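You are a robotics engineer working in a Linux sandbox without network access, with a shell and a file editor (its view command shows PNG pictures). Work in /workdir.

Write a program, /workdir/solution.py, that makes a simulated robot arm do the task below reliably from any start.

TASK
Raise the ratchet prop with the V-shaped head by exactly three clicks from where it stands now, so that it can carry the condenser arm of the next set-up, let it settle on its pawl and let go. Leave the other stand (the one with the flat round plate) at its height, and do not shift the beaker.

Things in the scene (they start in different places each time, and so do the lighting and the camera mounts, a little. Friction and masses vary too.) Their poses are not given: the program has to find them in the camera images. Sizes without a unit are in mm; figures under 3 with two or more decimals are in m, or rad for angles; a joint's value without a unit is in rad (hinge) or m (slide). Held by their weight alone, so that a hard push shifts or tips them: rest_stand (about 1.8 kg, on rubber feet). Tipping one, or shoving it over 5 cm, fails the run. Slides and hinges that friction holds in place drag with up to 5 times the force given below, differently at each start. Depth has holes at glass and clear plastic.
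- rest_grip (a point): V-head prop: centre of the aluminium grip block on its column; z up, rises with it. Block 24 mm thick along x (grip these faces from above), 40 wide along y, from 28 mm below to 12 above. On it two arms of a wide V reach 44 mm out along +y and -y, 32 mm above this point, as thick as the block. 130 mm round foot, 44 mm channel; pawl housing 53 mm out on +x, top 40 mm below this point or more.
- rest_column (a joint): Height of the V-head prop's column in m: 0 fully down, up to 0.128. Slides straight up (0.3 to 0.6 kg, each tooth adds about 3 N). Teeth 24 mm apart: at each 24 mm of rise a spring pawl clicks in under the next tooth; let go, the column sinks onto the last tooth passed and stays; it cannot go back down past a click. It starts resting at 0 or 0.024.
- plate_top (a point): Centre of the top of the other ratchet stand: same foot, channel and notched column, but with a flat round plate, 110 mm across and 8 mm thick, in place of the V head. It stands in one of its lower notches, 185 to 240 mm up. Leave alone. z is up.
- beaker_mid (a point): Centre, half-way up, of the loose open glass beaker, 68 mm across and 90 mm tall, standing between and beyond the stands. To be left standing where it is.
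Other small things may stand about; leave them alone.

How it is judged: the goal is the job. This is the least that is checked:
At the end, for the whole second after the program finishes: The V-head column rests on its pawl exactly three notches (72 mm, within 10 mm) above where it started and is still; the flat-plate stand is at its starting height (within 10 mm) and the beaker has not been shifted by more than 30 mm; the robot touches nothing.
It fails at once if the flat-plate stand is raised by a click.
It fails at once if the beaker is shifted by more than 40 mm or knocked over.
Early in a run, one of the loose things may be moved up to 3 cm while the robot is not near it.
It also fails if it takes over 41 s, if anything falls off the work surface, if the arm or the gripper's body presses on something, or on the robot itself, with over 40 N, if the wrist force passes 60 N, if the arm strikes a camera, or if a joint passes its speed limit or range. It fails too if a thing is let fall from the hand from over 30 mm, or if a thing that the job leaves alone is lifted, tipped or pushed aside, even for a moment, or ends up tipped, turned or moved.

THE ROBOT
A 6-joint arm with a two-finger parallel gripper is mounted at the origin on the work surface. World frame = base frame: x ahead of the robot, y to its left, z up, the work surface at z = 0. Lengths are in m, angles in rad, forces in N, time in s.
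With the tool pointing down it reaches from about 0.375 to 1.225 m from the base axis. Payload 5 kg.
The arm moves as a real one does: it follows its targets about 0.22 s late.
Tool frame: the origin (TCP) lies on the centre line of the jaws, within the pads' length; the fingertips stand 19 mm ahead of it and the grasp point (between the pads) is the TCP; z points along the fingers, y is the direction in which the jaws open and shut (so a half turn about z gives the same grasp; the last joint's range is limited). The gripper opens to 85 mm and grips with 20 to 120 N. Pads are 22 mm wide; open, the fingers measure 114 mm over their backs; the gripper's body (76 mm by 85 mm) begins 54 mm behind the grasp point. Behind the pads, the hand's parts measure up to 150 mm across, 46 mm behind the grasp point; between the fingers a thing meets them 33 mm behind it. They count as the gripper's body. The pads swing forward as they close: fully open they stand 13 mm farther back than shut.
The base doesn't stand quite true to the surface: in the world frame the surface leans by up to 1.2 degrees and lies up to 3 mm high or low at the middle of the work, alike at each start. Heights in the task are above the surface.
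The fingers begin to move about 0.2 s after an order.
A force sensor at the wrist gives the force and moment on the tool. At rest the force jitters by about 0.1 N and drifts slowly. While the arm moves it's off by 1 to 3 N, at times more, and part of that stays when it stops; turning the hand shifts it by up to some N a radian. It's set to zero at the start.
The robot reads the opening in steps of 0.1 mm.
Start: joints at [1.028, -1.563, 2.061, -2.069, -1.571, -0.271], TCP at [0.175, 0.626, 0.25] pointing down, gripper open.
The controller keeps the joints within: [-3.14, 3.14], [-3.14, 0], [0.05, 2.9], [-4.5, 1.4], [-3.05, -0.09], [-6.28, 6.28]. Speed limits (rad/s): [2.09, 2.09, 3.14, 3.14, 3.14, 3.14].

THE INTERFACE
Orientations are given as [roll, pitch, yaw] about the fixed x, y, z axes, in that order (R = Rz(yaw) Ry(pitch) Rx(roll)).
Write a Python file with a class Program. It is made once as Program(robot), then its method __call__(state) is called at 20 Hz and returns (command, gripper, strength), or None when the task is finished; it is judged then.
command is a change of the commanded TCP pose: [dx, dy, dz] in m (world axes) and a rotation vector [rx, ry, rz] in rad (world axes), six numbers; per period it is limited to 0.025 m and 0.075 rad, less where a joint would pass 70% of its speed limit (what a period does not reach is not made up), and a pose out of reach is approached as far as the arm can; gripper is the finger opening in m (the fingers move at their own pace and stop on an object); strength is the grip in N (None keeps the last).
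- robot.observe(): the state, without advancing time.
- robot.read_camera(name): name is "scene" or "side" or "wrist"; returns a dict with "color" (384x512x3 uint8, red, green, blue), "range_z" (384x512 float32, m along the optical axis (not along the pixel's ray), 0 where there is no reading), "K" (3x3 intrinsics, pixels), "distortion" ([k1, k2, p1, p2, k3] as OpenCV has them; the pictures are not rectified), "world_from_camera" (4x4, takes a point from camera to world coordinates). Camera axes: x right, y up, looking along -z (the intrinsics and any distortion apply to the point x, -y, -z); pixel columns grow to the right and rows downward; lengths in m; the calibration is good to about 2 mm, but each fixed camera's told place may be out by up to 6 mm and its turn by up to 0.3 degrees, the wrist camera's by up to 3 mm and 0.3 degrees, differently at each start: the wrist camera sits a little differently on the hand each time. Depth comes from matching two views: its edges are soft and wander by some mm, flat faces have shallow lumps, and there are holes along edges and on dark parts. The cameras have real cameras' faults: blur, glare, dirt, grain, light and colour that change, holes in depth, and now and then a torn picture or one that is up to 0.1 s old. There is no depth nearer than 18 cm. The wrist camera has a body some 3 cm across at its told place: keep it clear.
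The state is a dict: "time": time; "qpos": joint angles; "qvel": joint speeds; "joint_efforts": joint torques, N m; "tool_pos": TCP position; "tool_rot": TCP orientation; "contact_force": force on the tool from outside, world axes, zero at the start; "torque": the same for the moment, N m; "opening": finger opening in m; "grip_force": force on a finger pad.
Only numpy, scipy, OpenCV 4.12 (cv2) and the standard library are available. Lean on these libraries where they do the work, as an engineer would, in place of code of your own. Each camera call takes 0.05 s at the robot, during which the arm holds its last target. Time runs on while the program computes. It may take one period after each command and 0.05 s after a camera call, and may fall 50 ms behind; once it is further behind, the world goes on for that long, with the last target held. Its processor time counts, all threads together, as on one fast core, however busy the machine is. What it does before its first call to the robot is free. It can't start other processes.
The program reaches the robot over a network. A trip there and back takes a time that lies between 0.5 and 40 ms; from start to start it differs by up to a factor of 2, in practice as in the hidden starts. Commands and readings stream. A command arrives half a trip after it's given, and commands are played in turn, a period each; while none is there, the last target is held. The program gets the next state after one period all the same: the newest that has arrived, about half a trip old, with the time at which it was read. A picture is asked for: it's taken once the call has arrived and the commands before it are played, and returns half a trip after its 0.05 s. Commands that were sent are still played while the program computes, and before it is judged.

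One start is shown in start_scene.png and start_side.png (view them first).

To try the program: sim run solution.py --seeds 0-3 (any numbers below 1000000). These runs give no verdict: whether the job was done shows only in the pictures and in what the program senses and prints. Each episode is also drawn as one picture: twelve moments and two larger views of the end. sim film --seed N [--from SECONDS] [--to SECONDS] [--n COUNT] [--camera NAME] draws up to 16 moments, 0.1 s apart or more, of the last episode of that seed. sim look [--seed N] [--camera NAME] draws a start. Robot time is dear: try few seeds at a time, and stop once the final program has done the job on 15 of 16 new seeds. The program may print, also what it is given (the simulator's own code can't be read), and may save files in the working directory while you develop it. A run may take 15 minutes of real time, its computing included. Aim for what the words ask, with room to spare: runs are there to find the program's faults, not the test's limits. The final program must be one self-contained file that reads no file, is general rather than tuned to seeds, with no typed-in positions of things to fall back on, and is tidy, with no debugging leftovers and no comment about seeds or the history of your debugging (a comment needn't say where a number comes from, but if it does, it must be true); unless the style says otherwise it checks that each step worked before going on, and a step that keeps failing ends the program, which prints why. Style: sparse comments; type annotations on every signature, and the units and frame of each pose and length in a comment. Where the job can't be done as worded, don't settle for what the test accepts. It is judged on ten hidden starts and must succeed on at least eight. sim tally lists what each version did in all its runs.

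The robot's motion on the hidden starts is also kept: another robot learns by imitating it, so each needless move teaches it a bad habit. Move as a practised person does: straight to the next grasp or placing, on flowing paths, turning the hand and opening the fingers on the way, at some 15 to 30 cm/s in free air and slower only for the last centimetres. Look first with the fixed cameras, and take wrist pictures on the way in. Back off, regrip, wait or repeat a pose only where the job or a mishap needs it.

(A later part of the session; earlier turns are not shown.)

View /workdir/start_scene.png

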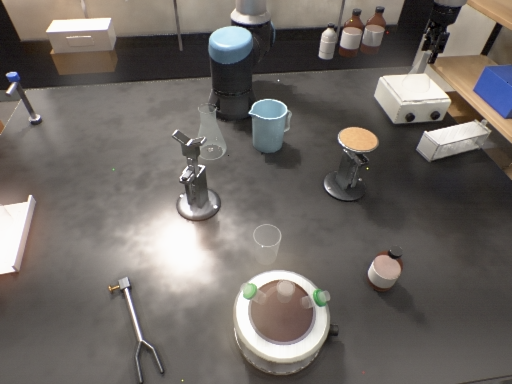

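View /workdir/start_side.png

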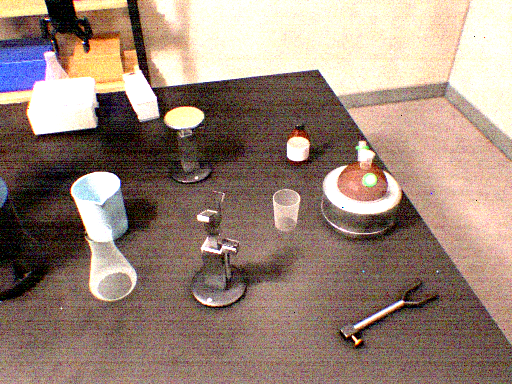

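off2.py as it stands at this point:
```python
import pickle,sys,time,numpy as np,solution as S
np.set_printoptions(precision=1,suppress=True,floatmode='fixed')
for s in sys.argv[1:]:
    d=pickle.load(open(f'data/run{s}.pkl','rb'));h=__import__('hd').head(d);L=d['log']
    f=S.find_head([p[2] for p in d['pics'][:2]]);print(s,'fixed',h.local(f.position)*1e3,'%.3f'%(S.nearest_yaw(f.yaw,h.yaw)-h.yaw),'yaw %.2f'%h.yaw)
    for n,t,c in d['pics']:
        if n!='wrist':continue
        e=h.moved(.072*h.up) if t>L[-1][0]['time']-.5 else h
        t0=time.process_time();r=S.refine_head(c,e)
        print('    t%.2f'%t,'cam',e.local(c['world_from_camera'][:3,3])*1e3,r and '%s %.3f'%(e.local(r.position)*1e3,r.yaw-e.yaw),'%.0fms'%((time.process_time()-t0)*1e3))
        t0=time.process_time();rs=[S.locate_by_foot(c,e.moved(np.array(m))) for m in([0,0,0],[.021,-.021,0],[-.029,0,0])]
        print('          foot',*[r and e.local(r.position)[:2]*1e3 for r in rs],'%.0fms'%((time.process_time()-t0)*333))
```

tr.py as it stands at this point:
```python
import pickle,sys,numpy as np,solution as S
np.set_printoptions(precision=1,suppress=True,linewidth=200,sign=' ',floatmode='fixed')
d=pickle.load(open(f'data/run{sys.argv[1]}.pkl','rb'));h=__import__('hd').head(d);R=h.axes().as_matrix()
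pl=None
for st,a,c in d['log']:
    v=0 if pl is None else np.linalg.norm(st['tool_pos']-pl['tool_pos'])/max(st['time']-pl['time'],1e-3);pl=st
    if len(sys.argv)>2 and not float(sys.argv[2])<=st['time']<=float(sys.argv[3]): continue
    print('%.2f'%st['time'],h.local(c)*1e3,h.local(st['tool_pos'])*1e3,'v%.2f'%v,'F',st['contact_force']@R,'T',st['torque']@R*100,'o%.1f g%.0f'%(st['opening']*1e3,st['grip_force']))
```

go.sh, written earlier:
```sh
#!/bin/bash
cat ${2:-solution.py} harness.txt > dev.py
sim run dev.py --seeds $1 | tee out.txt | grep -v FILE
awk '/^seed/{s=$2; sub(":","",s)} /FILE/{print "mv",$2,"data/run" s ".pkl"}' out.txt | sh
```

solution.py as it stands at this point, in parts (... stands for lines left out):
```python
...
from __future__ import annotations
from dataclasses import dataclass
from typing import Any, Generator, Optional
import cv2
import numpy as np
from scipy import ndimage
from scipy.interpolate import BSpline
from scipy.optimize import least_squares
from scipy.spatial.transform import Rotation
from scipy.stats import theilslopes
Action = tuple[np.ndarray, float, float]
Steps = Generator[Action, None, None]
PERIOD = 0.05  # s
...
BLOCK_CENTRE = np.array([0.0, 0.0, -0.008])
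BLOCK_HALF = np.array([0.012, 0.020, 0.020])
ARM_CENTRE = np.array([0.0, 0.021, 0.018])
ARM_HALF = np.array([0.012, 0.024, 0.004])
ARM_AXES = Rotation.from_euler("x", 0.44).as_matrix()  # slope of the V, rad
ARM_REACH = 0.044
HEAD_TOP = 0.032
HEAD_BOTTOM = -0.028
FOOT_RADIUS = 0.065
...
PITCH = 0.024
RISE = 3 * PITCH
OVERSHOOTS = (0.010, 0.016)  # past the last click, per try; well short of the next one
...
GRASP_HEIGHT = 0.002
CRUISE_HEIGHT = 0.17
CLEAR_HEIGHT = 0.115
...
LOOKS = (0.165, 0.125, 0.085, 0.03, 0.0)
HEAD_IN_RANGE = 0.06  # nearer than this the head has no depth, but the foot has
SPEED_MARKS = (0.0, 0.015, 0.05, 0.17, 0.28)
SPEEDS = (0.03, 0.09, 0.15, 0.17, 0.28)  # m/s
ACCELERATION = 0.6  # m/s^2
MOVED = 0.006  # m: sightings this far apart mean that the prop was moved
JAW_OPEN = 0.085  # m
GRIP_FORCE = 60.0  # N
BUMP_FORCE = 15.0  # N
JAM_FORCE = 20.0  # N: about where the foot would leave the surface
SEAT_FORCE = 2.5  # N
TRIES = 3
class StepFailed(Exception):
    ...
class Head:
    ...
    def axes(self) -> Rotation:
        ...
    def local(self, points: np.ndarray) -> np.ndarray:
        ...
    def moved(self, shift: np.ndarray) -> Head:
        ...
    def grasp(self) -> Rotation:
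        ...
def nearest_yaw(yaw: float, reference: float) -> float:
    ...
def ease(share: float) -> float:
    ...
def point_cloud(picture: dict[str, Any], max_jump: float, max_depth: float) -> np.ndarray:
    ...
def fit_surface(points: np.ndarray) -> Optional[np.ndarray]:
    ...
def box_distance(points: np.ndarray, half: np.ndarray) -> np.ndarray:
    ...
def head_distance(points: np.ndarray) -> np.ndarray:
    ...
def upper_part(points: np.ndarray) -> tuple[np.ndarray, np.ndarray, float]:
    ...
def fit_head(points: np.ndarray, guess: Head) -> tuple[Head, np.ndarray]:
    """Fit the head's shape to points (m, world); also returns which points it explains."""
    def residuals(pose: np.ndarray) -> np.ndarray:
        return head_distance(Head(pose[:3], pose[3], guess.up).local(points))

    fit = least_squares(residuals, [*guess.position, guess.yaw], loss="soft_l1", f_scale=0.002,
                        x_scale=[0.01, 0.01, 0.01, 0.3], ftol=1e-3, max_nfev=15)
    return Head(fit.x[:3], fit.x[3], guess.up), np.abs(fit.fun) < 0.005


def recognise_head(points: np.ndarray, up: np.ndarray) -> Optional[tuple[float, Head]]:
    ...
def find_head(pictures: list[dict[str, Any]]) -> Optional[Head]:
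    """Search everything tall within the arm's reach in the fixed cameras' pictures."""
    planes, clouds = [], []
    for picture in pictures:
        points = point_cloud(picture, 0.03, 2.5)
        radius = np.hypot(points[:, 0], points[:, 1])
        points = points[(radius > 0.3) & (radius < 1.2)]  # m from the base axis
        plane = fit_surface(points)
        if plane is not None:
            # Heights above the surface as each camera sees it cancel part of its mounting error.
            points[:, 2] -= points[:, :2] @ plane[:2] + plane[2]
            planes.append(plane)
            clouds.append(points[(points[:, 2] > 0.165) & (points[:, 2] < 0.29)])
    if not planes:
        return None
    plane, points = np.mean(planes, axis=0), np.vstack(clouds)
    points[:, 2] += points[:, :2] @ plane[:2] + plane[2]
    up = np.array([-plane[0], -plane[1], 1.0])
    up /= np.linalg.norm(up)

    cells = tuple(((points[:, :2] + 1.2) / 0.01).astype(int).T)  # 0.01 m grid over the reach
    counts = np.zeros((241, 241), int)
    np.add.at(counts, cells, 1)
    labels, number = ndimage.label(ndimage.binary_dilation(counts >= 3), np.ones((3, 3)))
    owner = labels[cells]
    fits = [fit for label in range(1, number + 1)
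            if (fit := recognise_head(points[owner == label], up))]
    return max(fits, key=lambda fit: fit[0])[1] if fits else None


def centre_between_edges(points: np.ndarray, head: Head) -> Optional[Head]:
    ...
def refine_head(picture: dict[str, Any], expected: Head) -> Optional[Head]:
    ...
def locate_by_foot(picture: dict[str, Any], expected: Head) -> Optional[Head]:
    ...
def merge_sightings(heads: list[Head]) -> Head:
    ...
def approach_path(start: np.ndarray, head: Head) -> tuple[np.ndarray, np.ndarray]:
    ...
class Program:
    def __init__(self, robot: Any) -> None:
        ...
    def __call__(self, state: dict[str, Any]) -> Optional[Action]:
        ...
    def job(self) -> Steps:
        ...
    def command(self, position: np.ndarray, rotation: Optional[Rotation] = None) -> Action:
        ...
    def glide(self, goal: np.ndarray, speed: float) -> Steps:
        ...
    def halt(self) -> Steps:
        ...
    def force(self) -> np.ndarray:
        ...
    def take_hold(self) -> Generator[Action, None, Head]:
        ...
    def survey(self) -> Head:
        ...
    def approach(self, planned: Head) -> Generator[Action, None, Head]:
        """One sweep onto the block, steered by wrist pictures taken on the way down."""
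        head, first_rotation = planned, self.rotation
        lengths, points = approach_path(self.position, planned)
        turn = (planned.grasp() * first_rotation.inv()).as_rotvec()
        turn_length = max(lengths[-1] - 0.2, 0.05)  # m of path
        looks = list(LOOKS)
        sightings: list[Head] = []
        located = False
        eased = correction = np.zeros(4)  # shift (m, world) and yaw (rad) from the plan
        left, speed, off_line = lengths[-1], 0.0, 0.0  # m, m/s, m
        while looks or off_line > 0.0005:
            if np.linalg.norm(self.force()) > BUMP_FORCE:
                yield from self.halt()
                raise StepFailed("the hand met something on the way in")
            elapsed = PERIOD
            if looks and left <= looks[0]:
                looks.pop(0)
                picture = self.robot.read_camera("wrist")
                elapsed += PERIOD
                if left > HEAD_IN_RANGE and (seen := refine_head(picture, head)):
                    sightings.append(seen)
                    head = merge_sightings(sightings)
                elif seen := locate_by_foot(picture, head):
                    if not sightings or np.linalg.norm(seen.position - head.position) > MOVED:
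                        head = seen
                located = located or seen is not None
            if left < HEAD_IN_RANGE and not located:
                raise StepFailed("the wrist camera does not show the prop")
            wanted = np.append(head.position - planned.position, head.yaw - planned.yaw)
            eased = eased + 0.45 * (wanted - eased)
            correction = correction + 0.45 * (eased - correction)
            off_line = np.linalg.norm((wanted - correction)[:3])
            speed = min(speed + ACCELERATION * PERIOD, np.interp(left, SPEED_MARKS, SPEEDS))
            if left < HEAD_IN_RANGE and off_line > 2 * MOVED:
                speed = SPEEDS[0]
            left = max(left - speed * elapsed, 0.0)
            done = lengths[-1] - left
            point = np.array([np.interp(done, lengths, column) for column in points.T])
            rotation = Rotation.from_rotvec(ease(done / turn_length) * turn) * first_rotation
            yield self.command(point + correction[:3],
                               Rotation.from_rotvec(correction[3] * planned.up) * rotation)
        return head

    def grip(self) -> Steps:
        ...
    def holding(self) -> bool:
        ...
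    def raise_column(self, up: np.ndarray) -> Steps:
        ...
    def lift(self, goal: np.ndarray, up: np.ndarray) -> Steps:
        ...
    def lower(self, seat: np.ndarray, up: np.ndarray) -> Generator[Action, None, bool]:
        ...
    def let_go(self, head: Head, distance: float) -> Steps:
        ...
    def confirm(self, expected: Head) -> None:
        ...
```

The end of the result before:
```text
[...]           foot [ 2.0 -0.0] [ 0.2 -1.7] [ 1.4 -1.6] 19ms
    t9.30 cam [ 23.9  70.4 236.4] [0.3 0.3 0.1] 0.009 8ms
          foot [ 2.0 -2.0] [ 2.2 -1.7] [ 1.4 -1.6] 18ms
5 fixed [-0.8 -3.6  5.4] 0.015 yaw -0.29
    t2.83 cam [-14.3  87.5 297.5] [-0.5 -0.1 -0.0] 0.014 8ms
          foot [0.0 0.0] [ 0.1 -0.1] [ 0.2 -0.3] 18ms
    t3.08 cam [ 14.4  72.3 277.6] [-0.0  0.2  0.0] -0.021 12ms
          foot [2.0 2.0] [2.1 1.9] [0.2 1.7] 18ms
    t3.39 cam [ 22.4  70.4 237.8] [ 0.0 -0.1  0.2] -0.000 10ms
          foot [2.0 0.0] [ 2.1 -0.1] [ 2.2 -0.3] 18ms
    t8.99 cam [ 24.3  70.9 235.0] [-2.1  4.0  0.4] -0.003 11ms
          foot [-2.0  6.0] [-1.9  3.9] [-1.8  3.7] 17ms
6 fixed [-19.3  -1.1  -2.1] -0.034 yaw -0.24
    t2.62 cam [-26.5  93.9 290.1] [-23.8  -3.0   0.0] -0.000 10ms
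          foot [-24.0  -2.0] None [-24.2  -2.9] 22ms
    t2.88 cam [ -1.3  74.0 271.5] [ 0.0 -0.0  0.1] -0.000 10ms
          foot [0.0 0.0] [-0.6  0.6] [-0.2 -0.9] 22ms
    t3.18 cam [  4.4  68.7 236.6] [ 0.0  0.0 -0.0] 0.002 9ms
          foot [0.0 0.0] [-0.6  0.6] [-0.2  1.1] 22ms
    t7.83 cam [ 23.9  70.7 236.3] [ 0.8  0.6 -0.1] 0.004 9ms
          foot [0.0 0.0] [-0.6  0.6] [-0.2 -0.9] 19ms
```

```bash
cd /workdir; export OMP_NUM_THREADS=1; ./go.sh 5-8; python3 off2.py 5 6 7 8; python3 tr.py 5 2.6 5.6; cat > sm.py <<'E'
import pickle,sys,numpy as np,solution as S,hd
for s in sys.argv[1:]:
    d=pickle.load(open(f'data/run{s}.pkl','rb'));h=hd.head(d);L=d['log']
    G=[l[0] for l in L if l[1] is not None and l[1][1]==0];t=np.median([g['contact_force'] for g in G[:6]],0)
    first=next(g['opening'] for g in G if np.linalg.norm(g['contact_force']-t)>3.5 or g['grip_force']>2)
    z=[h.local(g['tool_pos'])[2]-S.GRASP_HEIGHT for g in G]
    f=S.find_head([p[2] for p in d['pics'][:2]]);W=[p[2] for p in d['pics'] if p[0]=='wrist']
    fin=S.refine_head(W[-1],h.moved(.072*h.up)); ft=[S.locate_by_foot(w,h) for w in W[:5]]
    print(s,'yaw %.2f z %.3f'%(h.yaw,h.position[2]),'survey off',np.round(h.local(f.position)*1e3),'head seen',[int(S.refine_head(w,h) is not None) for w in W[:3]],'foot',[r and int(np.linalg.norm(r.position-h.position)*1e3) for r in ft],'touch at %.0f peak %.1f pull %.1f'%(first*1e3,max(z)*1e3,max(t[2]-g['contact_force'][2] for g in G)),'end',fin and np.round(h.local(fin.position)*1e3,1))
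E
python3 sm.py 5 6 7 8
```

```text
seed 5: ran (9.76 s, 0.07 s of it while the program computed)
  peaks (forces smoothed over 0.04 s; joint_speed as a share of its limit): {'wrist_N': 8.06, 'joint_speed': 0.24}
  printed:
    The pawl took the weight 72.1 mm above the start.
    Done: the released head shows 72 mm higher.
seed 6: ran (9.21 s, 0.07 s of it while the program computed)
  peaks (forces smoothed over 0.04 s; joint_speed as a share of its limit): {'wrist_N': 11.54, 'joint_speed': 0.25}
  printed:
    The pawl took the weight 71.9 mm above the start.
    Done: the released head shows 72 mm higher.
seed 7: ran (9.16 s, 0.08 s of it while the program computed)
  peaks (forces smoothed over 0.04 s; joint_speed as a share of its limit): {'wrist_N': 9.62, 'joint_speed': 0.25}
  printed:
    The pawl took the weight 72.0 mm above the start.
    Done: the released head shows 72 mm higher.
seed 8: ran (9.02 s, 0.06 s of it while the program computed)
  peaks (forces smoothed over 0.04 s; joint_speed as a share of its limit): {'wrist_N': 9.61, 'joint_speed': 0.25}
  printed:
    The pawl took the weight 72.2 mm above the start.
    Done: the released head shows 72 mm higher.
seed 5 drawn, picture: /workdir/pics/film_19_5.png
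seed 6 drawn, picture: /workdir/pics/film_19_6.png
seed 7 drawn, picture: /workdir/pics/film_19_7.png
seed 8 drawn, picture: /workdir/pics/film_19_8.png
4 run
5 fixed [26.9 -7.7  5.3] 0.018 yaw -0.29
    t2.78 cam [  4.4  88.0 299.0] [27.2 -4.7 -0.2] 0.003 10ms
          foot [28.0 -4.0] [28.2 -4.0] None 24ms
    t3.03 cam [ 39.0  69.9 280.2] [27.6 -3.9 -0.0] -0.004 12ms
          foot [28.0 -4.0] [28.2 -4.0] None 23ms
    t3.29 cam [ 49.7  66.1 241.3] [27.6 -4.0  0.0] 0.001 11ms
          foot [28.0 -4.0] [28.2 -4.0] None 24ms
    t3.64 cam [ 51.4  66.5 183.5] [ 28.6 -23.5   3.0] 0.047 19ms
          foot [28.0 -4.0] [28.2 -4.0] None 26ms
    t4.05 cam [ 51.4  66.7 136.8] None 11ms
          foot [0.0 0.0] [ 0.2 -0.0] [0.2 1.6] 24ms
    t8.40 cam [ 23.7  70.7 236.8] [-0.2 -0.3  0.3] -0.003 11ms
          foot [0.0 0.0] [0.2 2.0] [0.2 1.6] 21ms
6 fixed [-19.7  -0.7  -2.2] -0.050 yaw -0.22
    t2.58 cam [-33.2 100.4 291.6] [-24.2  -3.1  -0.1] -0.007 9ms
          foot [-24.0  -2.0] None [-24.3  -2.5] 22ms
    t2.83 cam [ -3.3  76.3 274.1] [-23.6  -2.2   0.1] -0.000 10ms
          foot [-24.0  -4.0] None [-24.3  -2.5] 21ms
    t3.09 cam [  1.6  68.7 239.6] [0.0 0.0 0.0] -0.000 9ms
          foot [-2.0  0.0] [-0.9  0.2] [-2.3 -0.5] 22ms
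    t3.44 cam [ 10.3  69.1 185.2] [-0.1 -5.1  2.5] 0.009 21ms
          foot [0.0 0.0] [-0.9  0.2] [-0.3 -0.5] 22ms
    t3.85 cam [ 22.7  70.5 137.0] None 14ms
          foot [0.0 0.0] [-0.9  0.2] [-0.3  1.5] 22ms
    t7.85 cam [ 23.9  70.7 236.2] [ 0.5  0.4 -0.1] -0.011 10ms
          foot [0.0 0.0] [-0.9  0.2] [-0.3 -0.5] 21ms
7 fixed [-1.1 15.9  1.2] 0.092 yaw -0.89
    t2.49 cam [-32.1  86.9 294.3] [ 1.9 15.3 -0.0] 0.023 9ms
          foot [ 4.0 14.0] [ 3.5 15.1] [ 3.8 15.4] 24ms
    t2.71 cam [  0.8  88.0 281.8] [ 2.6 15.5  0.0] -0.003 10ms
          foot [ 4.0 16.0] [ 3.5 15.1] [ 3.8 15.4] 24ms
    t2.97 cam [ 19.7  87.6 245.8] [-0.0 -0.0  0.0] -0.000 11ms
          foot [ 2.0 -0.0] [ 1.5 -0.9] [ 1.8 -0.6] 23ms
    t3.38 cam [ 24.2  78.2 181.9] [ 0.5 -5.1  2.1] 0.043 21ms
          foot [0.0 0.0] [1.5 1.1] [ 1.8 -0.6] 24ms
    t3.78 cam [ 23.8  71.2 135.7] None 13ms
          foot [0.0 0.0] [-0.5  1.1] [-0.2  1.4] 22ms
    t7.79 cam [ 24.1  70.9 236.4] [-0.2 -0.2 -0.0] 0.008 8ms
          foot [ 2.0 -2.0] [-0.5 -0.9] [ 1.8 -2.6] 21ms
8 fixed [ -6.9 -17.6  -2.3] 0.004 yaw -0.67
    t2.42 cam [-36.8  63.0 291.6] [-0.9 -0.4  0.1] -0.010 9ms
          foot [ 2.0 -0.0] [1.5 0.7] [ 1.3 -0.1] 22ms
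    t2.67 cam [  3.6  58.4 276.4] [ 0.1  0.3 -0.0] -0.000 12ms
          foot [0.0 0.0] [-0.5  0.7] [-0.7 -0.1] 21ms
    t2.93 cam [ 20.5  65.8 241.6] [-0.0 -0.0 -0.2] 0.006 12ms
          foot [0.0 0.0] [1.5 0.7] [ 1.3 -0.1] 23ms
    t3.35 cam [ 23.8  70.4 179.0] None 13ms
          foot [0.0 0.0] [-0.5  0.7] [-0.7 -0.1] 22ms
    t3.71 cam [ 23.8  70.7 138.1] None 9ms
          foot [0.0 0.0] [-0.5  0.7] [-0.7 -0.1] 22ms
    t7.67 cam [ 24.1  70.8 236.6] [ 0.1 -0.2 -0.0] 0.006 11ms
          foot [0.0 0.0] [1.5 0.7] [ 1.3 -0.1] 22ms
2.63 [   2.4    5.4  172.9] [-47.3  32.7 176.9] v0.24 F [-0.7  0.9  1.5] T [-1.7  0.9  0.1] o85.0 g0
2.68 [   9.6    1.5  169.4] [-37.1  27.2 176.7] v0.23 F [ 0.9  0.5  1.6] T [-2.7  2.0 -0.3] o85.0 g0
2.73 [ 15.7  -1.7 164.5] [-27.3  21.9 176.3] v0.22 F [ 0.1  0.6  0.5] T [ 0.1 -1.4 -0.4] o85.0 g0
2.78 [ 24.0  -5.5 149.5] [-18.0  16.9 175.4] v0.21 F [ 1.4  0.4  1.1] T [-2.1 -0.4 -1.9] o85.0 g0
2.88 [ 26.0  -5.9 140.3] [ -1.6   8.1 171.6] v0.19 F [ 1.3 -1.1 -0.5] T [ -5.9 -11.7  -1.0] o85.0 g0
2.93 [ 26.9  -5.8 131.2] [   4.7    4.6  168.9] v0.15 F [ 1.9 -0.6  1.1] T [-1.1  3.3  0.3] o85.0 g0
2.98 [ 27.1  -5.4 122.3] [  10.6    1.7  164.4] v0.16 F [ 2.0 -1.2  2.6] T [-3.5 -1.6 -0.6] o85.0 g0
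3.03 [ 27.2  -5.1 105.7] [ 15.7  -0.7 157.9] v0.17 F [ 2.5 -0.7  0.4] T [-6.9 -4.8  0.7] o85.0 g0
3.14 [27.2 -4.8 97.4] [ 22.8  -3.8 140.7] v0.17 F [ 0.5 -2.0 -0.6] T [-3.3 -5.7 -0.3] o85.0 g0
3.19 [27.3 -4.6 89.3] [ 24.4  -4.4 133.8] v0.14 F [ 1.0 -1.2  2.0] T [-5.0 -0.5  0.3] o85.0 g0
3.24 [27.3 -4.5 81.4] [ 25.7  -4.6 126.3] v0.15 F [ 0.8  0.1  2.2] T [-3.2 -0.8  0.8] o85.0 g0
3.29 [27.4 -4.3 65.9] [ 26.5  -4.7 117.8] v0.17 F [-0.4 -0.3  3.0] T [-1.4  1.2  0.8] o85.0 g0
3.39 [27.5 -4.2 58.2] [ 27.1  -4.7 100.7] v0.17 F [ 0.3  0.0 -0.7] T [ 0.4  1.3  0.9] o85.0 g0
3.44 [27.5 -4.1 50.7] [27.2 -4.6 93.6] v0.14 F [-1.2 -0.8  0.7] T [-0.5  3.5 -1.0] o85.0 g0
3.49 [27.5 -4.1 43.3] [27.5 -4.4 86.0] v0.15 F [-1.6 -1.3  0.4] T [ 2.1  1.9  0.6] o85.0 g0
3.54 [27.6 -4.0 36.5] [27.6 -4.3 77.7] v0.17 F [ 0.6 -0.5 -0.3] T [ 0.1  5.1 -0.9] o85.0 g0
3.59 [27.6 -4.0 30.3] [27.7 -4.2 69.4] v0.17 F [-1.3  0.2 -0.5] T [ 0.2  4.1  0.6] o85.0 g0
3.64 [27.6 -4.0 19.1] [27.7 -4.2 61.3] v0.16 F [-0.3  0.5 -1.0] T [ 0.7  4.9  0.4] o85.0 g0
3.75 [27.6 -4.0 14.4] [27.7 -4.1 45.4] v0.15 F [ 0.9 -0.5 -1.4] T [-1.2  4.2 -0.1] o85.0 g0
3.80 [27.6 -4.0 10.4] [27.6 -4.1 39.8] v0.11 F [ 0.4 -0.5 -0.3] T [-0.3  5.2  0.9] o85.0 g0
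3.85 [27.6 -3.9  7.2] [27.8 -4.0 34.0] v0.11 F [ 0.7 -1.0 -1.1] T [-0.2  5.1 -0.3] o85.0 g0
3.90 [27.6 -3.9  4.7] [27.8 -3.9 28.1] v0.12 F [ 0.2  0.9 -1.8] T [ 1.1  4.3 -0.4] o85.0 g0
3.95 [27.6 -3.9  2.6] [27.8 -3.9 22.6] v0.11 F [-0.5  0.1  0.1] T [ 0.0  6.4 -0.7] o85.0 g0
4.00 [27.6 -3.9  2.0] [27.7 -3.9 17.6] v0.10 F [ 0.9  0.9 -0.5] T [ 2.1  2.4  1.7] o85.0 g0
4.05 [21.9 -3.1  2.0] [27.6 -4.0 13.3] v0.08 F [ 1.1 -0.2  0.4] T [-1.2  4.8  0.6] o85.0 g0
4.15 [15.7 -2.2  2.0] [27.6 -4.0  7.1] v0.06 F [-0.3 -0.4 -0.6] T [ 1.3  2.6  0.8] o85.0 g0
4.20 [10.6 -1.5  2.0] [27.3 -3.9  5.2] v0.04 F [ 0.5 -0.2 -0.1] T [-0.0 -3.3 -0.7] o85.0 g0
4.25 [ 6.8 -1.0  2.0] [26.2 -3.8  4.0] v0.03 F [ 1.3  0.6  0.2] T [-1.8 -8.9  1.5] o85.0 g0
4.30 [ 4.2 -0.6  2.0] [23.6 -3.4  3.2] v0.05 F [ 0.0 -0.4  0.7] T [-1.5 -5.3 -0.4] o85.0 g0
4.35 [ 2.5 -0.4  2.0] [20.0 -2.9  2.7] v0.07 F [ 1.1  0.6  0.8] T [ 1.3  0.8 -0.6] o85.0 g0
4.40 [ 1.4 -0.2  2.0] [16.1 -2.3  2.4] v0.08 F [ 0.9  0.4  0.1] T [ 2.2  3.5  0.4] o85.0 g0
4.45 [ 0.7 -0.1  2.0] [12.4 -1.8  2.3] v0.07 F [-0.0  1.3  0.6] T [ 1.0  9.4 -0.2] o85.0 g0
4.50 [ 0.3 -0.0  2.0] [ 9.2 -1.3  2.2] v0.06 F [-0.6  0.5 -0.2] T [ 4.2  7.1  1.9] o85.0 g0
4.55 [-0.0  0.0  2.0] [ 6.6 -0.9  2.1] v0.05 F [-0.8 -0.5  0.1] T [ 1.7  6.0 -0.3] o85.0 g0
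4.60 [-0.0  0.0  2.0] [ 4.6 -0.6  2.1] v0.04 F [ 0.2  0.3 -0.2] T [ 1.6  7.3  0.9] o85.0 g0
4.65 [-0.0  0.0  2.0] [ 3.1 -0.4  2.0] v0.03 F [ 0.2  0.5 -0.4] T [-0.7  6.9  1.3] o85.0 g0
4.70 [-0.0  0.0  2.0] [ 2.0 -0.3  2.0] v0.02 F [-0.1 -0.0  0.1] T [ 1.5  5.1  1.1] o85.0 g0
4.75 [-0.0  0.0  2.0] [ 1.3 -0.2  2.0] v0.02 F [-0.2  0.4  0.0] T [ 2.5  4.4  0.9] o85.0 g0
4.80 [-0.0  0.0  2.0] [ 0.8 -0.1  2.0] v0.01 F [-0.1  0.0 -0.6] T [-1.3  4.0 -0.4] o85.0 g0
4.85 [-0.0  0.0  2.0] [ 0.5 -0.0  2.0] v0.01 F [-0.2  0.1 -0.3] T [ 1.6  3.0  0.5] o79.5 g0
4.90 [-0.0  0.0  2.0] [ 0.3 -0.0  2.0] v0.00 F [ 0.0  0.2 -0.1] T [ 0.9  3.5  0.6] o72.8 g0
4.95 [-0.0  0.0  2.0] [ 0.2 -0.0  2.0] v0.00 F [-0.1  0.3 -0.1] T [ 0.7  3.0  1.7] o65.8 g0
5.00 [-0.0  0.0  2.0] [ 0.1 -0.0  2.0] v0.00 F [ 0.0  0.1 -0.1] T [ 0.5  5.1  0.9] o58.6 g0
5.05 [-0.0  0.0  2.0] [ 0.1 -0.0  2.0] v0.00 F [-0.0 -0.1 -0.2] T [ 0.1  2.7  0.0] o51.2 g0
5.10 [-0.0  0.0  2.0] [ 0.1 -0.0  2.0] v0.00 F [ 0.2  0.3 -0.2] T [ 1.9  1.6 -0.9] o43.5 g0
5.15 [-0.0  0.0  2.0] [ 0.0 -0.0  2.0] v0.00 F [-0.0  0.3  0.2] T [-0.2  2.5  1.7] o35.7 g0
5.20 [-0.0  0.0  2.0] [ 0.0 -0.0  2.0] v0.00 F [-0.1  0.0 -0.1] T [ 0.7  3.5  1.4] o27.7 g0
5.25 [-0.0  0.0  2.4] [-0.1  0.0  2.1] v0.00 F [-7.1 -0.3  5.9] T [-13.7 213.4   2.3] o23.2 g64
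5.30 [-0.0  0.0  3.4] [-0.2  0.1  2.1] v0.00 F [-5.6 -0.4  5.4] T [-14.6 176.5   3.8] o23.2 g64
5.35 [-0.0  0.0  5.1] [-0.2  0.1  2.1] v0.00 F [-5.6 -0.3  5.2] T [-12.8 170.3   4.2] o23.2 g64
5.40 [-0.0  0.0  7.5] [-0.2  0.0  2.1] v0.00 F [-5.1 -0.3  2.9] T [ -8.0 149.4   4.8] o23.2 g63
5.45 [-0.0  0.0 10.5] [-0.3  0.0  2.3] v0.00 F [-3.4  0.1 -1.9] T [  4.3  94.4   1.0] o23.2 g63
5.50 [-0.0  0.0 14.0] [-0.5 -0.1  2.7] v0.01 F [-2.1  0.5 -5.1] T [ 13.7  42.2   3.9] o23.2 g62
5.55 [-0.0  0.0 18.0] [-0.5 -0.1  3.8] v0.02 F [-1.2  0.6 -5.8] T [ 20.9  26.7   4.9] o23.2 g62
5.60 [-0.0  0.0 22.5] [-0.5 -0.1  5.4] v0.03 F [-1.0  0.9 -5.8] T [ 23.4  23.7   5.1] o23.2 g62
5 yaw -0.29 z 0.212 survey off [27. -8.  5.] head seen [1, 1, 1] foot [28, 28, 28, 28, 0] touch at 23 peak 80.2 pull 7.9 end [-0.2 -0.3 72.3]
6 yaw -0.22 z 0.193 survey off [-20.  -1.  -2.] head seen [1, 1, 1] foot [24, 24, 1, 0, 0] touch at 23 peak 80.1 pull 11.7 end [ 0.5  0.4 71.9]
7 yaw -0.89 z 0.190 survey off [-1. 16.  1.] head seen [1, 1, 1] foot [14, 16, 1, 0, 0] touch at 23 peak 80.3 pull 10.6 end [-0.2 -0.2 72. ]
8 yaw -0.67 z 0.214 survey off [ -7. -18.  -2.] head seen [1, 1, 1] foot [1, 0, 0, 0, 0] touch at 23 peak 80.2 pull 9.8 end [ 0.1 -0.2 72. ]
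```

```bash
cd /workdir; python3 - <<'E'
s=open('solution.py').read()
s=s.replace("                elapsed += PERIOD\n","                elapsed += PERIOD  # make up the picture's time, to keep the arm's pace even\n")
s=s.replace('''"""Search everything tall within the arm's reach in the fixed cameras' pictures."""''','''"""Search all that stands as tall as a prop within the arm's reach; lengths in m, world."""''')
s=s.replace('''"""One sweep onto the block, steered by wrist pictures taken on the way down."""''','''"""One sweep onto the block, steered by wrist pictures to the end, as the prop may move."""''')
s=s.replace("np.abs(fit.fun) < 0.005\n","np.abs(fit.fun) < 0.005  # m\n")
open('solution.py','w').write(s)
open('inj.py','w').write(s+'''
_g=Program.grip
def _grip(self):
    yield from _g(self)
    Program.grip=_g
    raise StepFailed("injected")
Program.grip=_grip
OVERSHOOTS=(-0.008,0.016)
_l=Program.lower
def _low(self,seat,up):
    Program.lower=_l
    return (yield from _l(self,seat-0.012*up,up))
Program.lower=_low
''')
E
./go.sh 1 inj.py; cat solution.py; awk 'length>100' solution.py
```

```text
seed 1: ran (15.51 s, 0.05 s of it while the program computed)
  peaks (forces smoothed over 0.04 s; joint_speed as a share of its limit): {'wrist_N': 10.26, 'joint_speed': 0.25}
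  printed:
    Backing off: injected.
    Backing off: injected.
    Backing off: injected.
    Stopped: no hold on the grip block in 3 tries.
seed 1 drawn, picture: /workdir/pics/film_20_1.png
1 run
"""Raise the V-head ratchet prop by three clicks, seat it on its pawl and let go.

Units are m, rad, s and N. Poses are in the world frame unless a comment says otherwise.
The head frame has its origin at the grip point, x across the grip faces and z up the column.
"""
from __future__ import annotations

from dataclasses import dataclass
from typing import Any, Generator, Optional

import cv2
import numpy as np
from scipy import ndimage
from scipy.interpolate import BSpline
from scipy.optimize import least_squares
from scipy.spatial.transform import Rotation
from scipy.stats import theilslopes

Action = tuple[np.ndarray, float, float]
Steps = Generator[Action, None, None]

PERIOD = 0.05  # s

# The prop, m in the head frame.
BLOCK_CENTRE = np.array([0.0, 0.0, -0.008])
BLOCK_HALF = np.array([0.012, 0.020, 0.020])
ARM_CENTRE = np.array([0.0, 0.021, 0.018])
ARM_HALF = np.array([0.012, 0.024, 0.004])
ARM_AXES = Rotation.from_euler("x", 0.44).as_matrix()  # slope of the V, rad
ARM_REACH = 0.044
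HEAD_TOP = 0.032
HEAD_BOTTOM = -0.028
FOOT_RADIUS = 0.065

# The ratchet, m along the column.
PITCH = 0.024
RISE = 3 * PITCH
OVERSHOOTS = (0.010, 0.016)  # past the last click, per try; well short of the next one

# Heights of the TCP above the grip point, m along the column.
GRASP_HEIGHT = 0.002
CRUISE_HEIGHT = 0.17
CLEAR_HEIGHT = 0.115

# The approach, by m of path still to go.
LOOKS = (0.165, 0.125, 0.085, 0.03, 0.0)
HEAD_IN_RANGE = 0.06  # nearer than this the head has no depth, but the foot has
SPEED_MARKS = (0.0, 0.015, 0.05, 0.17, 0.28)
SPEEDS = (0.03, 0.09, 0.15, 0.17, 0.28)  # m/s
ACCELERATION = 0.6  # m/s^2

MOVED = 0.006  # m: sightings this far apart mean that the prop was moved
JAW_OPEN = 0.085  # m
GRIP_FORCE = 60.0  # N
BUMP_FORCE = 15.0  # N
JAM_FORCE = 20.0  # N: about where the foot would leave the surface
SEAT_FORCE = 2.5  # N
TRIES = 3


class StepFailed(Exception):
    """A step did not work; the message says why."""


@dataclass
class Head:
    position: np.ndarray  # grip point, m, world
    yaw: float  # rad about the column, from world x; a half turn is the same head
    up: np.ndarray  # unit vector along the column, world

    def axes(self) -> Rotation:
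        """World from head."""
        lean = Rotation.from_rotvec(np.cross([0.0, 0.0, 1.0], self.up))
        return lean * Rotation.from_euler("z", self.yaw)

    def local(self, points: np.ndarray) -> np.ndarray:
        """World points to head points, m."""
        return (points - self.position) @ self.axes().as_matrix()

    def moved(self, shift: np.ndarray) -> Head:
        """The same head after a shift; m, world."""
        return Head(self.position + shift, self.yaw, self.up)

    def grasp(self) -> Rotation:
        """World from tool, with the fingers down the column and the jaws across the block."""
        return self.axes() * Rotation.from_euler("xyz", [np.pi, 0.0, np.pi / 2])


def nearest_yaw(yaw: float, reference: float) -> float:
    """The yaw, give or take half turns, that is nearest the reference; rad."""
    return reference + (yaw - reference + np.pi / 2) % np.pi - np.pi / 2


def ease(share: float) -> float:
    return 0.5 - 0.5 * np.cos(np.pi * np.clip(share, 0.0, 1.0))


def point_cloud(picture: dict[str, Any], max_jump: float, max_depth: float) -> np.ndarray:
    """World points, m, out to max_depth and away from depth jumps of over max_jump; both m."""
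    depth = picture["range_z"]
    kernel = np.ones((3, 3), np.uint8)
    jump = cv2.dilate(depth, kernel) - cv2.erode(np.where(depth > 0, depth, np.inf), kernel)
    rows, cols = np.nonzero((depth > 0) & (depth < max_depth) & (jump < max_jump))
    if not len(rows):
        return np.empty((0, 3))
    pixels = np.column_stack([cols, rows]).astype(np.float32)[:, None]
    rays = cv2.undistortPoints(pixels, picture["K"], np.asarray(picture["distortion"]))[:, 0]
    z = depth[rows, cols]
    pose = np.asarray(picture["world_from_camera"])
    return np.column_stack([rays[:, 0] * z, -rays[:, 1] * z, -z]) @ pose[:3, :3].T + pose[:3, 3]


def fit_surface(points: np.ndarray) -> Optional[np.ndarray]:
    """[a, b, c] of the work surface z = a x + b y + c; m, world."""
    points = points[::1 + len(points) // 8000]
    design = np.column_stack([points[:, :2], np.ones(len(points))])
    plane = np.zeros(3)
    for band in (0.03, 0.012, 0.006):  # m
        near = np.abs(points[:, 2] - design @ plane) < band
        if near.sum() < 200:
            return None
        plane = np.linalg.lstsq(design[near], points[near, 2], rcond=None)[0]
    return plane


def box_distance(points: np.ndarray, half: np.ndarray) -> np.ndarray:
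    """Signed distance to a centred box; m, box frame."""
    excess = np.abs(points) - half
    return np.linalg.norm(np.maximum(excess, 0.0), axis=1) + np.minimum(excess.max(axis=1), 0.0)


def head_distance(points: np.ndarray) -> np.ndarray:
    """Signed distance to the block and its V; m, head frame."""
    folded = np.column_stack([points[:, 0], np.abs(points[:, 1]), points[:, 2]])
    return np.minimum(box_distance(points - BLOCK_CENTRE, BLOCK_HALF),
                      box_distance((folded - ARM_CENTRE) @ ARM_AXES, ARM_HALF))


def upper_part(points: np.ndarray) -> tuple[np.ndarray, np.ndarray, float]:
    """A thing's points as deep as the head, those as deep as the V, and its top z; m, world."""
    top = np.percentile(points[:, 2], 98)
    points = points[points[:, 2] > top - HEAD_TOP + HEAD_BOTTOM]
    points = points[::1 + len(points) // 700]
    return points, points[points[:, 2] > top - HEAD_TOP], top


def fit_head(points: np.ndarray, guess: Head) -> tuple[Head, np.ndarray]:
    """Fit the head's shape to points (m, world); also returns which points it explains."""
    def residuals(pose: np.ndarray) -> np.ndarray:
        return head_distance(Head(pose[:3], pose[3], guess.up).local(points))

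    fit = least_squares(residuals, [*guess.position, guess.yaw], loss="soft_l1", f_scale=0.002,
                        x_scale=[0.01, 0.01, 0.01, 0.3], ftol=1e-3, max_nfev=15)
    return Head(fit.x[:3], fit.x[3], guess.up), np.abs(fit.fun) < 0.005  # m


def recognise_head(points: np.ndarray, up: np.ndarray) -> Optional[tuple[float, Head]]:
    """The share of a thing's points (m, world) that a V head explains, and that head, if any."""
    if len(points) < 60:
        return None
    points, crown, top = upper_part(points)
    if len(crown) < 30:
        return None
    thin = np.linalg.eigh(np.cov(crown[:, :2].T))[1][:, 0]
    centre = np.append(crown[:, :2].mean(axis=0), top - HEAD_TOP)
    head, explained = fit_head(points, Head(centre, np.arctan2(thin[1], thin[0]), up))
    along = head.local(points[explained])[:, 1]  # m, head frame
    both_arms = min((along > 0.028).sum(), (along < -0.028).sum()) >= 6
    return (explained.mean(), head) if both_arms and explained.mean() > 0.75 else None


def find_head(pictures: list[dict[str, Any]]) -> Optional[Head]:
    """Search all that stands as tall as a prop within the arm's reach; lengths in m, world."""
    planes, clouds = [], []
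    for picture in pictures:
        points = point_cloud(picture, 0.03, 2.5)
        radius = np.hypot(points[:, 0], points[:, 1])
        points = points[(radius > 0.3) & (radius < 1.2)]  # m from the base axis
        plane = fit_surface(points)
        if plane is not None:
            # Heights above the surface as each camera sees it cancel part of its mounting error.
            points[:, 2] -= points[:, :2] @ plane[:2] + plane[2]
            planes.append(plane)
            clouds.append(points[(points[:, 2] > 0.165) & (points[:, 2] < 0.29)])
    if not planes:
        return None
    plane, points = np.mean(planes, axis=0), np.vstack(clouds)
    points[:, 2] += points[:, :2] @ plane[:2] + plane[2]
    up = np.array([-plane[0], -plane[1], 1.0])
    up /= np.linalg.norm(up)

    cells = tuple(((points[:, :2] + 1.2) / 0.01).astype(int).T)  # 0.01 m grid over the reach
    counts = np.zeros((241, 241), int)
    np.add.at(counts, cells, 1)
    labels, number = ndimage.label(ndimage.binary_dilation(counts >= 3), np.ones((3, 3)))
    owner = labels[cells]
    fits = [fit for label in range(1, number + 1)
            if (fit := recognise_head(points[owner == label], up))]
    return max(fits, key=lambda fit: fit[0])[1] if fits else None


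def centre_between_edges(points: np.ndarray, head: Head) -> Optional[Head]:
    """Put the head on the midline of those strips of the V that show in full width.

    The points are m, world; the lengths below are m in the head frame.
    """
    local = head.local(points)
    local = local[(np.abs(local[:, 0]) < 0.02) & (local[:, 2] > 0.008)]
    strips = np.floor(local[:, 1] / 0.004)
    middles = []
    for strip in np.unique(strips):
        across, along = local[strips == strip, :2].T
        if len(across) >= 20 and abs(np.ptp(across) - 2 * BLOCK_HALF[0]) < 0.005:
            middles.append([along.mean(), (across.min() + across.max()) / 2])
    if len(middles) < 6:
        return None
    along, across = np.array(middles).T
    slope = theilslopes(across, along)[0]
    shift = head.axes().apply([np.median(across - slope * along), 0.0, 0.0])
    return Head(head.position + shift, head.yaw - np.arctan(slope), head.up)


def refine_head(picture: dict[str, Any], expected: Head) -> Optional[Head]:
    """Find the head in a wrist picture, within a few cm of where it is expected."""
    points = point_cloud(picture, 0.012, 0.33)
    local = expected.local(points)  # m, head frame
    points = points[(np.abs(local - [0.0, 0.0, 0.02]) < [0.06, 0.09, 0.04]).all(axis=1)]
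    if len(points) < 200:
        return None
    # A finger's depth shadow may hide the far arm, so start from the tip on the camera's side.
    sample, crown, top = upper_part(points)
    crown = expected.local(crown)
    offset = [np.median(crown[:, 0]), np.percentile(crown[:, 1], 99) - ARM_REACH,
              top - HEAD_TOP - expected.position[2]]
    head, explained = fit_head(sample, expected.moved(expected.axes().apply(offset)))
    return centre_between_edges(points, head) if explained.mean() > 0.75 else None


def locate_by_foot(picture: dict[str, Any], expected: Head) -> Optional[Head]:
    """Shift the expected head over the round foot as a wrist picture shows it."""
    cell, half = 0.002, 60  # a top view in the head frame: m per cell, cells to each side
    points = point_cloud(picture, 0.012, 0.7)
    cells = np.rint(expected.local(points)[:, :2] / cell).astype(int)
    near = (np.abs(cells) <= half).all(axis=1)
    points, cells = points[near], cells[near] + half
    plane = fit_surface(points[np.hypot(*(cells - half).T) * cell > FOOT_RADIUS + 0.03])
    if plane is None:
        return None
    height = points[:, 2] - points[:, :2] @ plane[:2] - plane[2]  # m above the surface
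    view = np.zeros((2 * half + 1, 2 * half + 1), np.float32)
    view[tuple(cells[height < 0.005].T)] = -1.0
    view[tuple(cells[(height > 0.005) & (height < 0.025)].T)] = 1.0
    radius = np.hypot(*np.mgrid[-40:41, -40:41]) * cell
    rim = np.sign(FOOT_RADIUS - radius) * (np.abs(radius - FOOT_RADIUS) < 0.014)
    scores = cv2.matchTemplate(view, rim.astype(np.float32), cv2.TM_CCORR)
    row, col = np.unravel_index(scores.argmax(), scores.shape)
    votes = view[row:row + len(rim), col:col + len(rim)] * rim
    if any(side.sum() < max(100, 0.7 * np.abs(side).sum())
           for side in (votes[rim > 0], votes[rim < 0])):
        return None
    offset = (np.array([row, col]) - len(scores) // 2) * cell
    return expected.moved(expected.axes().apply(np.append(offset, 0.0)))


def merge_sightings(heads: list[Head]) -> Head:
    """The median of the sightings, but for the place only those since the prop last moved."""
    last = heads[-1]
    offsets = last.local(np.array([head.position for head in heads]))  # m, head frame
    place = np.median(offsets[np.hypot(*offsets[:, :2].T) < MOVED, :2], axis=0)
    shift = last.axes().apply(np.append(place, np.median(offsets[:, 2])))
    return Head(last.position + shift, float(np.median([head.yaw for head in heads])), last.up)


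def approach_path(start: np.ndarray, head: Head) -> tuple[np.ndarray, np.ndarray]:
    """An arch from the start down onto the block: arc lengths and TCP points; m, world."""
    above = head.position + CRUISE_HEIGHT * head.up
    run = np.append(above[:2] - start[:2], 0.0)
    corner = run * 0.1 / max(np.linalg.norm(run), 0.25)
    controls = [start, above - run + corner, above - corner, above,
                head.position + 0.08 * head.up, head.position + GRASP_HEIGHT * head.up]
    points = BSpline([0, 0, 0, 1, 2, 3, 4, 4, 4], controls, 2)(np.linspace(0, 4, 400))
    return np.append(0.0, np.cumsum(np.linalg.norm(np.diff(points, axis=0), axis=1))), points


class Program:
    def __init__(self, robot: Any) -> None:
        cv2.setNumThreads(1)
        self.robot = robot
        self.state = robot.observe()
        # Commanded TCP pose: m, world; world from tool.
        self.position = np.array(self.state["tool_pos"], float)
        self.rotation = Rotation.from_euler("xyz", self.state["tool_rot"])
        self.jaw = JAW_OPEN
        self.tare = np.zeros(3)  # force reading of the empty hand; N, world
        self.steps = self.job()

    def __call__(self, state: dict[str, Any]) -> Optional[Action]:
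        self.state = state
        try:
            return next(self.steps, None)
        except StepFailed as failure:
            print(f"Stopped: {failure}.")
            return None

    def job(self) -> Steps:
        head = yield from self.take_hold()
        try:
            yield from self.raise_column(head.up)
        except StepFailed:
            yield from self.let_go(head, CLEAR_HEIGHT)
            raise
        head = head.moved(RISE * head.up)
        yield from self.let_go(head, CLEAR_HEIGHT)
        self.confirm(head)

    def command(self, position: np.ndarray, rotation: Optional[Rotation] = None) -> Action:
        """One period's order to a TCP pose: m, world; world from tool."""
        rotation = self.rotation if rotation is None else rotation
        change = np.append(position - self.position, (rotation * self.rotation.inv()).as_rotvec())
        self.position, self.rotation = position, rotation
        return change, self.jaw, GRIP_FORCE

    def glide(self, goal: np.ndarray, speed: float) -> Steps:
        """An eased straight move of the TCP to the goal (m, world) at a top speed in m/s."""
        start = self.position
        count = max(1, int(np.ceil(np.pi / 2 * np.linalg.norm(goal - start) / speed / PERIOD)))
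        for step in range(1, count + 1):
            yield self.command(start + ease(step / count) * (goal - start))

    def halt(self) -> Steps:
        """Take back the part of the commanded move that the arm has not made yet."""
        yield from self.glide(np.array(self.state["tool_pos"]), 0.45)

    def force(self) -> np.ndarray:
        """Force on the hand; N, world."""
        return self.state["contact_force"] - self.tare

    def take_hold(self) -> Generator[Action, None, Head]:
        for _ in range(TRIES):
            head = self.survey()
            try:
                head = yield from self.approach(head)
                yield from self.grip()
                return head
            except StepFailed as failure:
                print(f"Backing off: {failure}.")
                yield from self.let_go(head, CRUISE_HEIGHT - head.local(self.position)[2])
        raise StepFailed(f"no hold on the grip block in {TRIES} tries")

    def survey(self) -> Head:
        for _ in range(2 * TRIES):
            pictures = [self.robot.read_camera(name) for name in ("scene", "side")]
            head = find_head(pictures) or find_head(pictures[:1]) or find_head(pictures[1:])
            if head is not None:
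                head.yaw = nearest_yaw(head.yaw, self.state["tool_rot"][2] - np.pi / 2)
                return head
        raise StepFailed("the fixed cameras show no V-head prop")

    def approach(self, planned: Head) -> Generator[Action, None, Head]:
        """One sweep onto the block, steered by wrist pictures to the end, as the prop may move."""
        head, first_rotation = planned, self.rotation
        lengths, points = approach_path(self.position, planned)
        turn = (planned.grasp() * first_rotation.inv()).as_rotvec()
        turn_length = max(lengths[-1] - 0.2, 0.05)  # m of path
        looks = list(LOOKS)
        sightings: list[Head] = []
        located = False
        eased = correction = np.zeros(4)  # shift (m, world) and yaw (rad) from the plan
        left, speed, off_line = lengths[-1], 0.0, 0.0  # m, m/s, m
        while looks or off_line > 0.0005:
            if np.linalg.norm(self.force()) > BUMP_FORCE:
                yield from self.halt()
                raise StepFailed("the hand met something on the way in")
            elapsed = PERIOD
            if looks and left <= looks[0]:
                looks.pop(0)
                picture = self.robot.read_camera("wrist")
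                elapsed += PERIOD  # make up the picture's time, to keep the arm's pace even
                if left > HEAD_IN_RANGE and (seen := refine_head(picture, head)):
                    sightings.append(seen)
                    head = merge_sightings(sightings)
                elif seen := locate_by_foot(picture, head):
                    if not sightings or np.linalg.norm(seen.position - head.position) > MOVED:
                        head = seen
                located = located or seen is not None
            if left < HEAD_IN_RANGE and not located:
                raise StepFailed("the wrist camera does not show the prop")
            wanted = np.append(head.position - planned.position, head.yaw - planned.yaw)
            eased = eased + 0.45 * (wanted - eased)
            correction = correction + 0.45 * (eased - correction)
            off_line = np.linalg.norm((wanted - correction)[:3])
            speed = min(speed + ACCELERATION * PERIOD, np.interp(left, SPEED_MARKS, SPEEDS))
            if left < HEAD_IN_RANGE and off_line > 2 * MOVED:
                speed = SPEEDS[0]
            left = max(left - speed * elapsed, 0.0)
            done = lengths[-1] - left
            point = np.array([np.interp(done, lengths, column) for column in points.T])
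            rotation = Rotation.from_rotvec(ease(done / turn_length) * turn) * first_rotation
            yield self.command(point + correction[:3],
                               Rotation.from_rotvec(correction[3] * planned.up) * rotation)
        return head

    def grip(self) -> Steps:
        """Close while the arm settles, and check that the block is what the jaws hold."""
        self.jaw = 0.0
        readings = []
        for _ in range(40):
            yield self.command(self.position)
            readings.append(self.state["contact_force"])
            if self.state["grip_force"] > GRIP_FORCE / 2 and self.holding():
                self.tare = np.median(readings[:7], axis=0)  # from before the pads touched
                return
        raise StepFailed(f"the jaws closed to {self.state['opening'] * 1000:.0f} mm")

    def holding(self) -> bool:
        return abs(self.state["opening"] - 2 * BLOCK_HALF[0]) < 0.003  # m

    def raise_column(self, up: np.ndarray) -> Steps:
        seat = self.position + RISE * up  # TCP with the column on its new tooth; m, world
        for overshoot in OVERSHOOTS:
            yield from self.lift(seat + overshoot * up, up)
            if (yield from self.lower(seat, up)):
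                rise = RISE + (self.state["tool_pos"] - seat) @ up
                print(f"The pawl took the weight {rise * 1000:.1f} mm above the start.")
                return
        raise StepFailed("the pawl does not hold at the third notch")

    def lift(self, goal: np.ndarray, up: np.ndarray) -> Steps:
        """Draw the column up until the TCP is at the goal; m, world."""
        strained = 0
        for action in self.glide(goal, 0.11):
            yield action
            strained = strained + 1 if -self.force() @ up > JAM_FORCE else 0
            if strained >= 3 or not self.holding():
                yield from self.halt()
                raise StepFailed("the column is jammed" if strained else "the block slipped out")

    def lower(self, seat: np.ndarray, up: np.ndarray) -> Generator[Action, None, bool]:
        """Lower the TCP to the seat (m, world), then creep on; true once the pawl pushes back."""
        for depth, speed in ((0.0005, 0.028), (0.003, 0.003)):  # m below the seat, m/s
            for action in self.glide(seat - depth * up, speed):
                yield action
                if self.force() @ up > SEAT_FORCE:
                    return True
        return False

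    def let_go(self, head: Head, distance: float) -> Steps:
        """Open the jaws and withdraw by a distance in m up the column."""
        self.jaw = JAW_OPEN
        if self.holding():
            yield from self.halt()
        for _ in range(30):
            if self.state["opening"] > 2 * BLOCK_HALF[0] + 0.003:  # m
                break
            yield self.command(self.position)
        else:
            raise StepFailed("the jaws do not open")
        yield from self.glide(self.position + distance * head.up, 0.25)
        for _ in range(15):
            if np.linalg.norm(self.state["tool_pos"] - self.position) < 0.005:  # m
                break
            yield self.command(self.position)

    def confirm(self, expected: Head) -> None:
        """Check from above that the released head stayed at its new height."""
        for _ in range(TRIES):
            seen = refine_head(self.robot.read_camera("wrist"), expected)
            if seen and abs(error := expected.local(seen.position)[2]) < PITCH / 2:
                print(f"Done: the released head shows {(RISE + error) * 1000:.0f} mm higher.")
                return
        raise StepFailed("the wrist camera does not show the head three notches up")
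```

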